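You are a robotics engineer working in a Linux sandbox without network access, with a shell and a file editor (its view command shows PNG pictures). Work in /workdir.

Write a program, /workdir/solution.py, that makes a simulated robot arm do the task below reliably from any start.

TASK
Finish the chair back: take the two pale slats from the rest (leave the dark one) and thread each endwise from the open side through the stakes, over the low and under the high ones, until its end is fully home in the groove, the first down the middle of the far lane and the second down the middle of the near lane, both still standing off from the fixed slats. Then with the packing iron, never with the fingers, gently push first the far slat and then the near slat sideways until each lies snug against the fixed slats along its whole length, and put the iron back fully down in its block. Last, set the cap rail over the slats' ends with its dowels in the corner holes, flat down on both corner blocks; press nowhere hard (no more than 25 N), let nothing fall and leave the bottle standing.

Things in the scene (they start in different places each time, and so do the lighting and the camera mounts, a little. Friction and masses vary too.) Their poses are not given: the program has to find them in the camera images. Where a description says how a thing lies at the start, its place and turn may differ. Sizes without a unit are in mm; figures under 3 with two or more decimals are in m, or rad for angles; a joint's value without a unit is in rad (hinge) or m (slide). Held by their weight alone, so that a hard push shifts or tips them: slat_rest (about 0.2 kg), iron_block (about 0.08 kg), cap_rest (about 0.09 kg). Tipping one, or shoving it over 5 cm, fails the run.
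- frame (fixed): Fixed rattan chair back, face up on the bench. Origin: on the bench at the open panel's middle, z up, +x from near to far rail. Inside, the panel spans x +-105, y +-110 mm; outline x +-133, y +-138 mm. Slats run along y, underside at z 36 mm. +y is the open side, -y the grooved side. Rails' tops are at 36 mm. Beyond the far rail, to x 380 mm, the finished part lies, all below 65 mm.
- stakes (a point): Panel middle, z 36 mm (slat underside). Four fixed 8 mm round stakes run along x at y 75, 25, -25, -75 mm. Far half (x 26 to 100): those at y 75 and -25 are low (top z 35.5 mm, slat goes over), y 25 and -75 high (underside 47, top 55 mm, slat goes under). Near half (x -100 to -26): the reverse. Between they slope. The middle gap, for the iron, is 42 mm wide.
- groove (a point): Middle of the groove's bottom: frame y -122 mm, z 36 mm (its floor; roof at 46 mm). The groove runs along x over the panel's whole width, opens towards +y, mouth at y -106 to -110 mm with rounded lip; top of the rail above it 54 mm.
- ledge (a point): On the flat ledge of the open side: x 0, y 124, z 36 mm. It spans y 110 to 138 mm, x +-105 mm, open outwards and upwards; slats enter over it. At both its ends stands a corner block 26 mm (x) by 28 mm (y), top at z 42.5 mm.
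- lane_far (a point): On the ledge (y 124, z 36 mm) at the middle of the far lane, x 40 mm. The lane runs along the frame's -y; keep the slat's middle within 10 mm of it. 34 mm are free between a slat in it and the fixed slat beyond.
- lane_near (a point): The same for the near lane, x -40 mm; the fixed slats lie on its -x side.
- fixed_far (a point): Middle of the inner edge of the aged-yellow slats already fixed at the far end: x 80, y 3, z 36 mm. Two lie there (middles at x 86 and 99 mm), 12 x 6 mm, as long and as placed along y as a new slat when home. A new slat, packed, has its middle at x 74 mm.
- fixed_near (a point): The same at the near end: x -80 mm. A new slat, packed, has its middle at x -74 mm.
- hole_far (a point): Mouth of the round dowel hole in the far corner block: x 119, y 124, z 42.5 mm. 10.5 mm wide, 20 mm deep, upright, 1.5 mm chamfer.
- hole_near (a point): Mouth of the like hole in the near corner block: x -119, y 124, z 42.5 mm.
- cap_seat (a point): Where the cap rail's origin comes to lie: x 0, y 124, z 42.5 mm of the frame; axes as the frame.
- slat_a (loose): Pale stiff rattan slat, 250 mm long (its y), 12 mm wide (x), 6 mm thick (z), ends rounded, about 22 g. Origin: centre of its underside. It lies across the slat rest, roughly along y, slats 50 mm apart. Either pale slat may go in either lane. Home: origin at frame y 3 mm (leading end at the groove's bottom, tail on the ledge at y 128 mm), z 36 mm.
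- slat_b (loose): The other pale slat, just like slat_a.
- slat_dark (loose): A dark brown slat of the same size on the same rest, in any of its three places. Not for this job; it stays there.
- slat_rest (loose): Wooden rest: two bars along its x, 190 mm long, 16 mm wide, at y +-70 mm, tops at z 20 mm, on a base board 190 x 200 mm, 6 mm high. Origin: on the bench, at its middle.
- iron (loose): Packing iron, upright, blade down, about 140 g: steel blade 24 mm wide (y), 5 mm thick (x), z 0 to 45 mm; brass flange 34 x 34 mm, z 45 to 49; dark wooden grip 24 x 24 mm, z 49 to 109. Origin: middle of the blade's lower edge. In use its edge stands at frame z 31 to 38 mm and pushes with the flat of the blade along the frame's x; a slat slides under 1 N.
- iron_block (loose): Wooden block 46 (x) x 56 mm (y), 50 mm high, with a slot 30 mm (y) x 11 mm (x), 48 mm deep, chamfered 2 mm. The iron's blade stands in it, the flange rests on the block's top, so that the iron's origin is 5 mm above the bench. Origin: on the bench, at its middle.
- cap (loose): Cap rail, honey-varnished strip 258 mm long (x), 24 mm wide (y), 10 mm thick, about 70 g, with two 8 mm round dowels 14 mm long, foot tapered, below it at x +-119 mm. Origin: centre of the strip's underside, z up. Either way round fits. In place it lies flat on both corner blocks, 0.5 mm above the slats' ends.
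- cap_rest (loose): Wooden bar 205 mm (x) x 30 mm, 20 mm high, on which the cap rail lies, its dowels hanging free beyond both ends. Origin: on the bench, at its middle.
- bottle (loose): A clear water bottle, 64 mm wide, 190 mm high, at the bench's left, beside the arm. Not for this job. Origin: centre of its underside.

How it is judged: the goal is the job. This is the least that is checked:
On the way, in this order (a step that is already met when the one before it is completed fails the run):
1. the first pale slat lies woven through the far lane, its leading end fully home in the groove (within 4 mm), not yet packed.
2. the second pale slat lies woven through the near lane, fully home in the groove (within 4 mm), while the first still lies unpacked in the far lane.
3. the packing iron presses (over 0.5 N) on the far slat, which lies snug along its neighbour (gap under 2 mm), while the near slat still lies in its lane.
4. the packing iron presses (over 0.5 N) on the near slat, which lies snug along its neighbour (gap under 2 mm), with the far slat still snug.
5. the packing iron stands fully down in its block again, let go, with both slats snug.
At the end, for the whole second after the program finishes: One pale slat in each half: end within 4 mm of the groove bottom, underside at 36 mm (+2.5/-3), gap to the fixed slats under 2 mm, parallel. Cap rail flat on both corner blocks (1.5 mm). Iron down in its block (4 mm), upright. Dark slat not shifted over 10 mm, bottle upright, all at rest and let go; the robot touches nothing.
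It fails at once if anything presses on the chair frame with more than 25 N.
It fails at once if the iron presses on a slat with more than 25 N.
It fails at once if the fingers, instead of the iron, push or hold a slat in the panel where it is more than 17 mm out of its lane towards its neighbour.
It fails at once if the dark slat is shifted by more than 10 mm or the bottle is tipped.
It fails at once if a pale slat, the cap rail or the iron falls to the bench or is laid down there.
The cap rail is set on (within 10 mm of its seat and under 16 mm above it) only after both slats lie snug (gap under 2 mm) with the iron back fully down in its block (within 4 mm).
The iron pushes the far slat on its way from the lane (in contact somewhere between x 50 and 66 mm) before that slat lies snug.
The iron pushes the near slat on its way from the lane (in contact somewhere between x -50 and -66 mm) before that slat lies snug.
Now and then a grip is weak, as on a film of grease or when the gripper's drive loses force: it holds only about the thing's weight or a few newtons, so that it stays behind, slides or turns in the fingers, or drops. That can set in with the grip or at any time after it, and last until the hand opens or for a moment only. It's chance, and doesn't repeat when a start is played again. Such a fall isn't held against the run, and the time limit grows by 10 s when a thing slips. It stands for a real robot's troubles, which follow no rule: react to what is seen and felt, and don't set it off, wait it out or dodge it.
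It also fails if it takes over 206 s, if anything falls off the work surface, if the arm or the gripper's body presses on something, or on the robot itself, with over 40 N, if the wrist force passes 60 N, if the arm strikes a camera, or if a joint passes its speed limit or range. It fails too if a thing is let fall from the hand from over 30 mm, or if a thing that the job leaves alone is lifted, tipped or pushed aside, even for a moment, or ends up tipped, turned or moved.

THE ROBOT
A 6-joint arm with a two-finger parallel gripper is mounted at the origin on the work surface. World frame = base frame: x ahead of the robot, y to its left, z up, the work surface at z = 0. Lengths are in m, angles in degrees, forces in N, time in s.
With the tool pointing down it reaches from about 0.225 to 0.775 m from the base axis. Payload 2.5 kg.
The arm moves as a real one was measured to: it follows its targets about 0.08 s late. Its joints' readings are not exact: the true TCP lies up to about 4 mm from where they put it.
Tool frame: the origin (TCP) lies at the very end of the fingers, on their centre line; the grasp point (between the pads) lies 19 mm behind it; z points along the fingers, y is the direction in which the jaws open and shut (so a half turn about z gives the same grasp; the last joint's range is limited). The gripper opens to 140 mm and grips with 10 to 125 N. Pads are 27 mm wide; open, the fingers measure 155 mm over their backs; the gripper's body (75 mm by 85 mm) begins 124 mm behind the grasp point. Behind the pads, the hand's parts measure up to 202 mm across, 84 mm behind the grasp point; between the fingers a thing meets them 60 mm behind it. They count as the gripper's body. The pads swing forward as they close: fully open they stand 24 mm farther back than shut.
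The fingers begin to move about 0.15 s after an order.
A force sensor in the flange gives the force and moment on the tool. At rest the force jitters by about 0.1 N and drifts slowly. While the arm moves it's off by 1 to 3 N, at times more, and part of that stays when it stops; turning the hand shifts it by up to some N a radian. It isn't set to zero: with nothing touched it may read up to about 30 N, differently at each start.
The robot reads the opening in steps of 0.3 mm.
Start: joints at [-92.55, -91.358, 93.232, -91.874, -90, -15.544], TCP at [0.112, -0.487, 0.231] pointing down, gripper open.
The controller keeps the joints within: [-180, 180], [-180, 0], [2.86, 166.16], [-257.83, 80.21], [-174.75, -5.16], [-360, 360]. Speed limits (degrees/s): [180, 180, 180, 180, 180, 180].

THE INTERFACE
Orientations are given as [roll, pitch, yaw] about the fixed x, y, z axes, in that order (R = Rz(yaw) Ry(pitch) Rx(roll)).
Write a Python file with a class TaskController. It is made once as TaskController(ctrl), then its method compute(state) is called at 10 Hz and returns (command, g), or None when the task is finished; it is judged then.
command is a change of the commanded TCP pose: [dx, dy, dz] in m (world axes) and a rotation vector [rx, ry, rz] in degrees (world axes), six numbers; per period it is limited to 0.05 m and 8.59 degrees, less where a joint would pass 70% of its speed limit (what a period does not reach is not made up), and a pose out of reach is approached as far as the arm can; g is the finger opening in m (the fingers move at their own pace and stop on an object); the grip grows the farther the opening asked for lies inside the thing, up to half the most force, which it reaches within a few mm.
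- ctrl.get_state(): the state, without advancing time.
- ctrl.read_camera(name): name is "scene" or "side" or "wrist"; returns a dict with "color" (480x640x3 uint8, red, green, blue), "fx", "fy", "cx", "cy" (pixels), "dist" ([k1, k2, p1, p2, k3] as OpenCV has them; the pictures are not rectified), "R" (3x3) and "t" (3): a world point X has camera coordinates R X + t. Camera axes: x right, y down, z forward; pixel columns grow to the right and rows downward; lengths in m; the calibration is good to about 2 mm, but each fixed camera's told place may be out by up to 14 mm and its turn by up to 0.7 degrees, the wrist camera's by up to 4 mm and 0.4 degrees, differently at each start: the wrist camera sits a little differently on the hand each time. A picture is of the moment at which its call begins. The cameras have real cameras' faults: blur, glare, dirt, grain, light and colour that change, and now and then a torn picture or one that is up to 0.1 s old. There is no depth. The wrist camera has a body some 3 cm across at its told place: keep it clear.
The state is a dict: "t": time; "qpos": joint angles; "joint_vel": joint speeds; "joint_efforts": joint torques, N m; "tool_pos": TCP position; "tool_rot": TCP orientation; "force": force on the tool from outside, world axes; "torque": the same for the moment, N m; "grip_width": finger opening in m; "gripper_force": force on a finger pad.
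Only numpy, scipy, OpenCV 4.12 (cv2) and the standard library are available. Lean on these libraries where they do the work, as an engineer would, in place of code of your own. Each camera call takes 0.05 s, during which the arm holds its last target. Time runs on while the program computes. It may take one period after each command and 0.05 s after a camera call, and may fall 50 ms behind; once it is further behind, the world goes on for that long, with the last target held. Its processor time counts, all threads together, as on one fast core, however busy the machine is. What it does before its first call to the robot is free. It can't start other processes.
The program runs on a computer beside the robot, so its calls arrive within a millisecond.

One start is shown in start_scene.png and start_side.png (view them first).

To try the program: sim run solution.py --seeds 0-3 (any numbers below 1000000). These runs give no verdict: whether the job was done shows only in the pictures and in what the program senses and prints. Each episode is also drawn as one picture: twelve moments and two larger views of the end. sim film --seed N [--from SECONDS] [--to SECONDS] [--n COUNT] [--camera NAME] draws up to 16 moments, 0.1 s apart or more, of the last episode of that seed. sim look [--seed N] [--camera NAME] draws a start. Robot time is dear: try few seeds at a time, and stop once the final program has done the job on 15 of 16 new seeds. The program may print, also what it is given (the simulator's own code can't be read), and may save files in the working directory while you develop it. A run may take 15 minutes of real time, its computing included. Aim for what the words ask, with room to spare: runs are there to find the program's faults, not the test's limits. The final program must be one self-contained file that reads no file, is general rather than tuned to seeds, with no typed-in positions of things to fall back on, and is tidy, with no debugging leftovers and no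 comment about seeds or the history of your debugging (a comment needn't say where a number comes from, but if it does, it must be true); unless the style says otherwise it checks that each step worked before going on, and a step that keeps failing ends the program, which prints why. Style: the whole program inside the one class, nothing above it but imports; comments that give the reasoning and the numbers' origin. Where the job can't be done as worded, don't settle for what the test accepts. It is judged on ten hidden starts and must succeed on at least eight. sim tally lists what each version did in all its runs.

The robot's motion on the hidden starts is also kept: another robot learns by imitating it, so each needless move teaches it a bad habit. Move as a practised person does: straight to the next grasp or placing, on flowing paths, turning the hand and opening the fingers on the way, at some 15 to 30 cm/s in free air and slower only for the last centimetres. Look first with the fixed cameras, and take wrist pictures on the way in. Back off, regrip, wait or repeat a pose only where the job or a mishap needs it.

View /workdir/start_scene.png

View /workdir/start_side.png

```bash
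cd /workdir; ls -la; sim --help; sim run --help; sim look --help; sim film --help; nproc; free -g; python3 -c "import cv2,scipy,numpy;print(cv2.__version__,scipy.__version__,numpy.__version__)"; pip list 2>/dev/null
```

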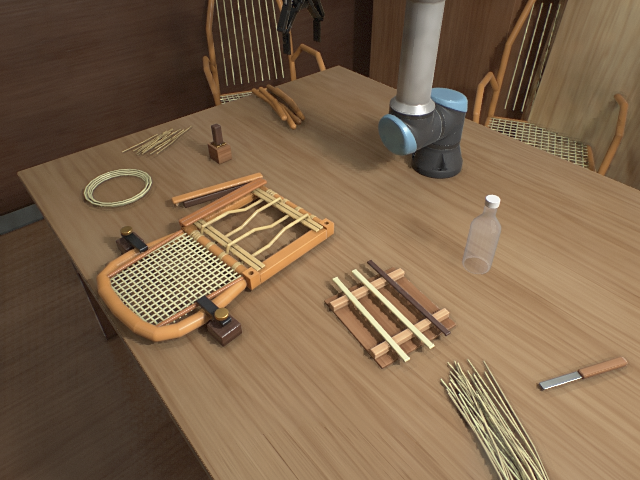

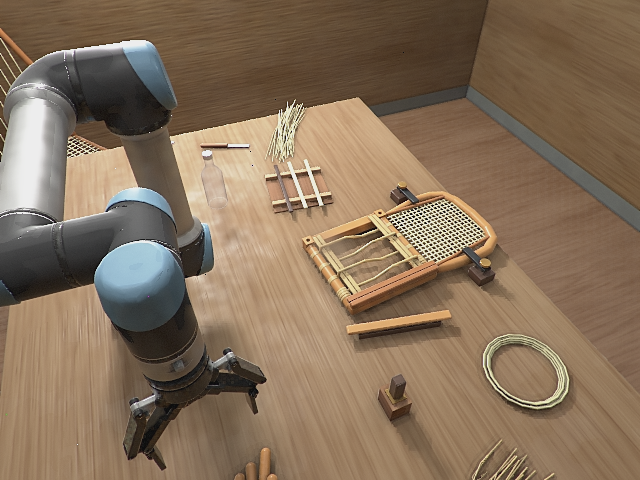

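```text
total 928
drwxr-xr-x  3 agent agent   4096 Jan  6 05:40 .
drwxr-xr-x 23 root  root    4096 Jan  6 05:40 ..
drwxr-xr-x  2 agent agent   4096 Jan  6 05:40 pics
-rw-r--r--  1 agent agent 473006 Jan  1  1970 start_scene.png
-rw-r--r--  1 agent agent 461392 Jan  1  1970 start_side.png
usage: sim [-h] {run,look,film,tally} ...

positional arguments:
  {run,look,film,tally}

options:
  -h, --help            show this help message and exit
usage: sim run [-h] [--seeds SEEDS] [--film] program

positional arguments:
  program

options:
  -h, --help     show this help message and exit
  --seeds SEEDS
  --film
usage: sim look [-h] [--seed SEED] [--camera CAMERA]

options:
  -h, --help       show this help message and exit
  --seed SEED
  --camera CAMERA
usage: sim film [-h] [--seed SEED] [--from START] [--to STOP] [--n N]
                [--camera CAMERA]

options:
  -h, --help       show this help message and exit
  --seed SEED
  --from START
  --to STOP
  --n N
  --camera CAMERA
4
               total        used        free      shared  buff/cache   available
Mem:               7           0           7           0           0           7
Swap:              0           0           0
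4.12.0 1.16.1 2.3.5
```

```bash
cd /workdir; ls pics; for s in 1 2 3; do sim look --seed $s; done; sim look --seed 1 --camera wrist; ls pics; sim tally
```

```text
picture: /workdir/pics/look_1.png
picture: /workdir/pics/look_2.png
picture: /workdir/pics/look_3.png
picture: /workdir/pics/look_4.png
look_1.png
look_2.png
look_3.png
look_4.png
no runs yet
```

View /workdir/pics/look_1.png

View /workdir/pics/look_2.png

View /workdir/pics/look_3.png

View /workdir/pics/look_4.png

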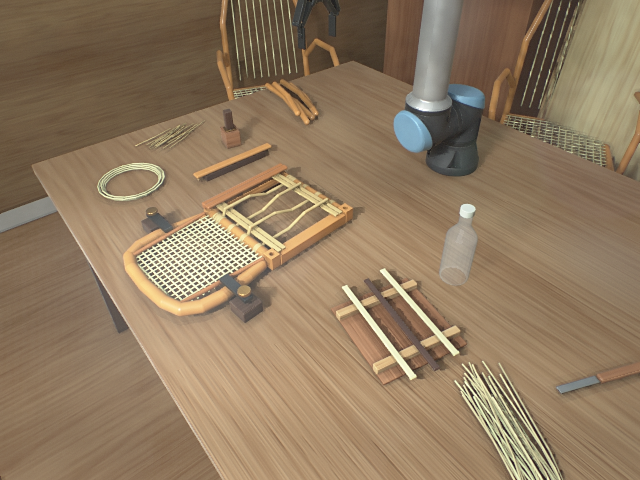

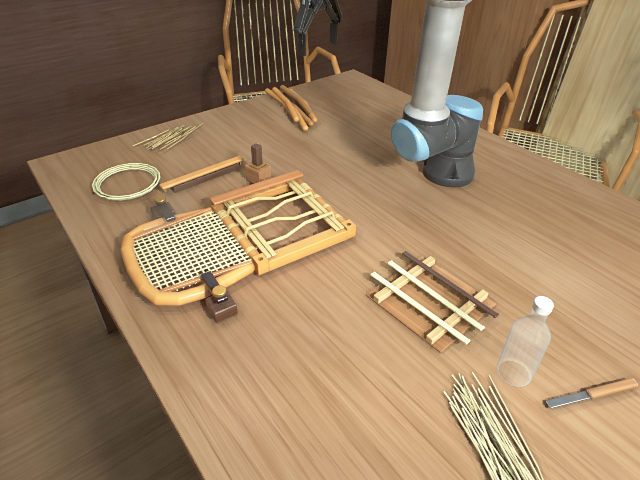

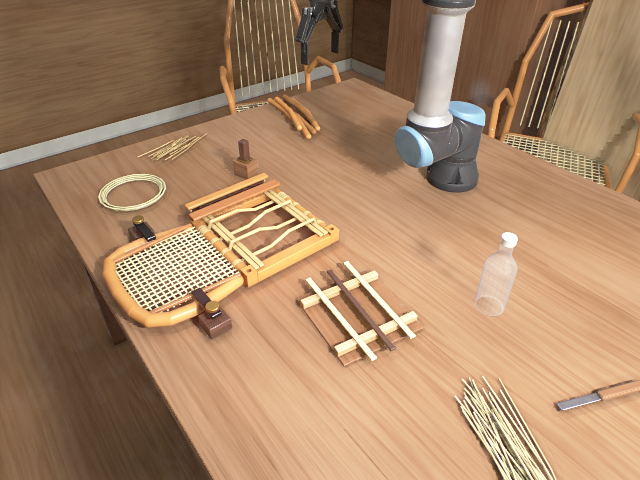

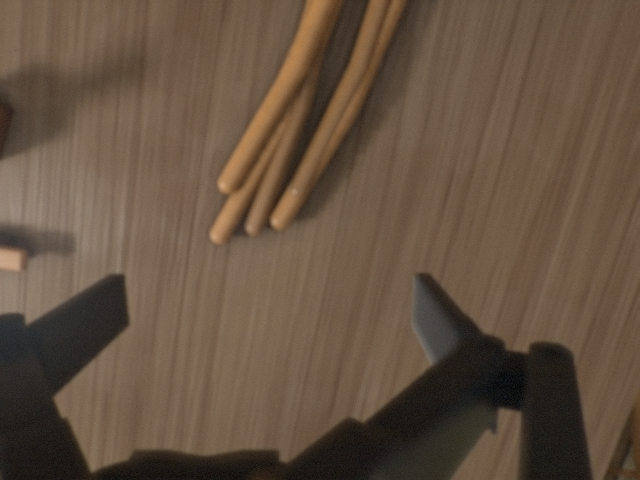

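```bash
cd /workdir; mkdir -p dev data; cat > dev/probe0.py <<'E'
import numpy as np, pickle, os, time
class TaskController:
    def __init__(s,c): s.c=c
    def compute(s,st):
        d={n:[s.c.read_camera(n) for _ in range(3)] for n in("scene","side","wrist")}
        d['st']=st
        k=int(abs(d['scene'][0]['t'][0])*1e7)%100000
        pickle.dump(d,open(f'/workdir/data/p0_{k}.pkl','wb'))
        print(k,st)
        from scipy.spatial.transform import Rotation as Ro
        for n in("scene","side","wrist"):
            c=d[n][0]; print(n,{k:v for k,v in c.items() if k!='color'},-np.array(c['R']).T@c['t'])
        Rt=Ro.from_euler('xyz',st['tool_rot'],degrees=True).as_matrix()
        print(Rt.T@np.array(c['R']).T,Rt.T@(-np.array(c['R']).T@c['t']-st['tool_pos']))
        return None
E
time sim run dev/probe0.py --seeds 0-1; ls data pics
```

```text
seed 0: ran (1.75 s)
  peaks (forces smoothed over 0.04 s; joint_speed as a share of its limit): {'wrist_N': 0.03, 'joint_speed': 0.0}
  printed:
    49254 {'t': 0.0, 'qpos': array([-92.54964346, -91.35812043,  93.23169242, -91.87378245,
           -90.00021046, -15.54480335]), 'joint_vel': array([ 0.04909976, -0.00836072, -0.16443961, -0.05689938, -0.1045863 ,
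           -0.01703592]), 'joint_efforts': array([ 1.31083167e-02, -2.27689479e+01, -2.37090436e+01, -2.65824048e+00,
           -2.97573277e-03,  6.42396517e-03]), 'tool_pos': array([ 0.11243684, -0.48720264,  0.23119886]), 'tool_rot': array([ 1.79999741e+02, -1.46359473e-04, -7.70048401e+01]), 'force': array([  8.88031454,  17.27831631, -28.95459737]), 'torque': array([ 0.61341557, -0.02539197,  0.17429508]), 'gripper_force': 0.0, 'grip_width': 0.14012}
    scene {'fx': 489.59, 'fy': 489.59, 'cx': 316.41, 'cy': 217.19, 'dist': array([0., 0., 0., 0., 0.]), 'R': array([[-0.7654027 ,  0.64341803,  0.01311277],
           [ 0.38920994,  0.47903439, -0.78679201],
           [-0.51251764, -0.59710911, -0.61707891]]), 't': array([ 0.36492547, -0.14546219,  1.46257175])} [1.08552408 0.70819668 0.78328851]
    side {'fx': 455.19999999999993, 'fy': 455.19999999999993, 'cx': 319.5, 'cy': 239.5, 'dist': array([-0.,  0.,  0.,  0.,  0.]), 'R': array([[ 0.92582592, -0.37754648, -0.01746479],
           [-0.27797037, -0.64887869, -0.70830002],
           [ 0.25608365,  0.66061721, -0.70569545]]), 't': array([-0.44955438,  0.17340452,  1.16763246])} [ 0.16539883 -0.82856727  0.93896397]
    wrist {'fx': 432.4, 'fy': 432.2, 'cx': 320.5, 'cy': 239.9, 'dist': array([-0.028 ,  0.0185,  0.    ,  0.    ,  0.    ]), 'R': array([[-9.74103337e-01, -2.26102786e-01,  4.68345215e-04],
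           [-2.20567959e-01,  9.50709471e-01,  2.17947878e-01],
           [-4.97238827e-02,  2.12200453e-01, -9.75960298e-01]]), 't': array([-0.02333772,  0.45963736,  0.56767583])} [ 0.10687497 -0.56271938  0.45386302]
    [[ 1.26669057e-03 -9.75959195e-01 -2.17949641e-01]
     [ 9.99999090e-01  1.13514988e-03  7.28743848e-04]
     [-4.63818751e-04 -2.17950366e-01  9.75959744e-01]] [ 0.07233257  0.02240179 -0.22266387]
seed 1: ran (1.75 s)
  peaks (forces smoothed over 0.04 s; joint_speed as a share of its limit): {'wrist_N': 0.03, 'joint_speed': 0.0}
  printed:
    65466 {'t': 0.0, 'qpos': array([-92.54964346, -91.35812043,  93.23169242, -91.87378245,
           -90.00021046, -15.5441158 ]), 'joint_vel': array([-0.03835661,  0.05328992, -0.14578667, -0.0095276 ,  0.13877748,
            0.09331394]), 'joint_efforts': array([ 1.65953682e-02, -2.27900341e+01, -2.37010849e+01, -2.65585245e+00,
            1.47935054e-02,  1.49662876e-02]), 'tool_pos': array([ 0.11243684, -0.48720264,  0.23119886]), 'tool_rot': array([ 1.79999741e+02, -1.46362583e-04, -7.70055277e+01]), 'force': array([  2.63114233, -16.32194521,  -7.46228795]), 'torque': array([ 0.05322935, -0.01653921,  0.07339848]), 'gripper_force': 0.0, 'grip_width': 0.14012}
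    scene {'fx': 489.59, 'fy': 489.59, 'cx': 316.41, 'cy': 217.19, 'dist': array([0., 0., 0., 0., 0.]), 'R': array([[-0.78717416,  0.61651539, -0.01629777],
           [ 0.39670892,  0.48593553, -0.77877384],
           [-0.47220639, -0.61949612, -0.62709305]]), 't': array([ 0.40654663, -0.17669922,  1.44643255])} [1.07313585 0.73128153 0.77606487]
    side {'fx': 455.19999999999993, 'fy': 455.19999999999993, 'cx': 319.5, 'cy': 239.5, 'dist': array([-0.,  0.,  0.,  0.,  0.]), 'R': array([[ 0.93959938, -0.34218426, -0.00793316],
           [-0.24587669, -0.65866285, -0.71113142],
           [ 0.2381127 ,  0.67012922, -0.70301434]]), 't': array([-0.4483628 ,  0.16223011,  1.17200723])} [ 0.1821002  -0.83196404  0.93574788]
    wrist {'fx': 432.4, 'fy': 432.2, 'cx': 320.5, 'cy': 239.9, 'dist': array([-0.028 ,  0.0185,  0.    ,  0.    ,  0.    ]), 'R': array([[-9.74103337e-01, -2.26102786e-01,  4.68345215e-04],
           [-2.20567959e-01,  9.50709471e-01,  2.17947878e-01],
           [-4.97238827e-02,  2.12200453e-01, -9.75960298e-01]]), 't': array([-0.02333288,  0.45963817,  0.5676747 ])} [ 0.10687981 -0.56271882  0.45386173]
    [[ 1.27869056e-03 -9.75959181e-01 -2.17949633e-01]
     [ 9.99999075e-01  1.14686139e-03  7.31359244e-04]
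     [-4.63818751e-04 -2.17950366e-01  9.75959744e-01]] [ 0.07233338  0.02239608 -0.22266259]
2 run
data:
p0_49254.pkl
p0_65466.pkl

pics:
look_1.png
look_2.png
look_3.png
look_4.png

real	0m6.485s
user	0m0.020s
sys	0m0.012s
```

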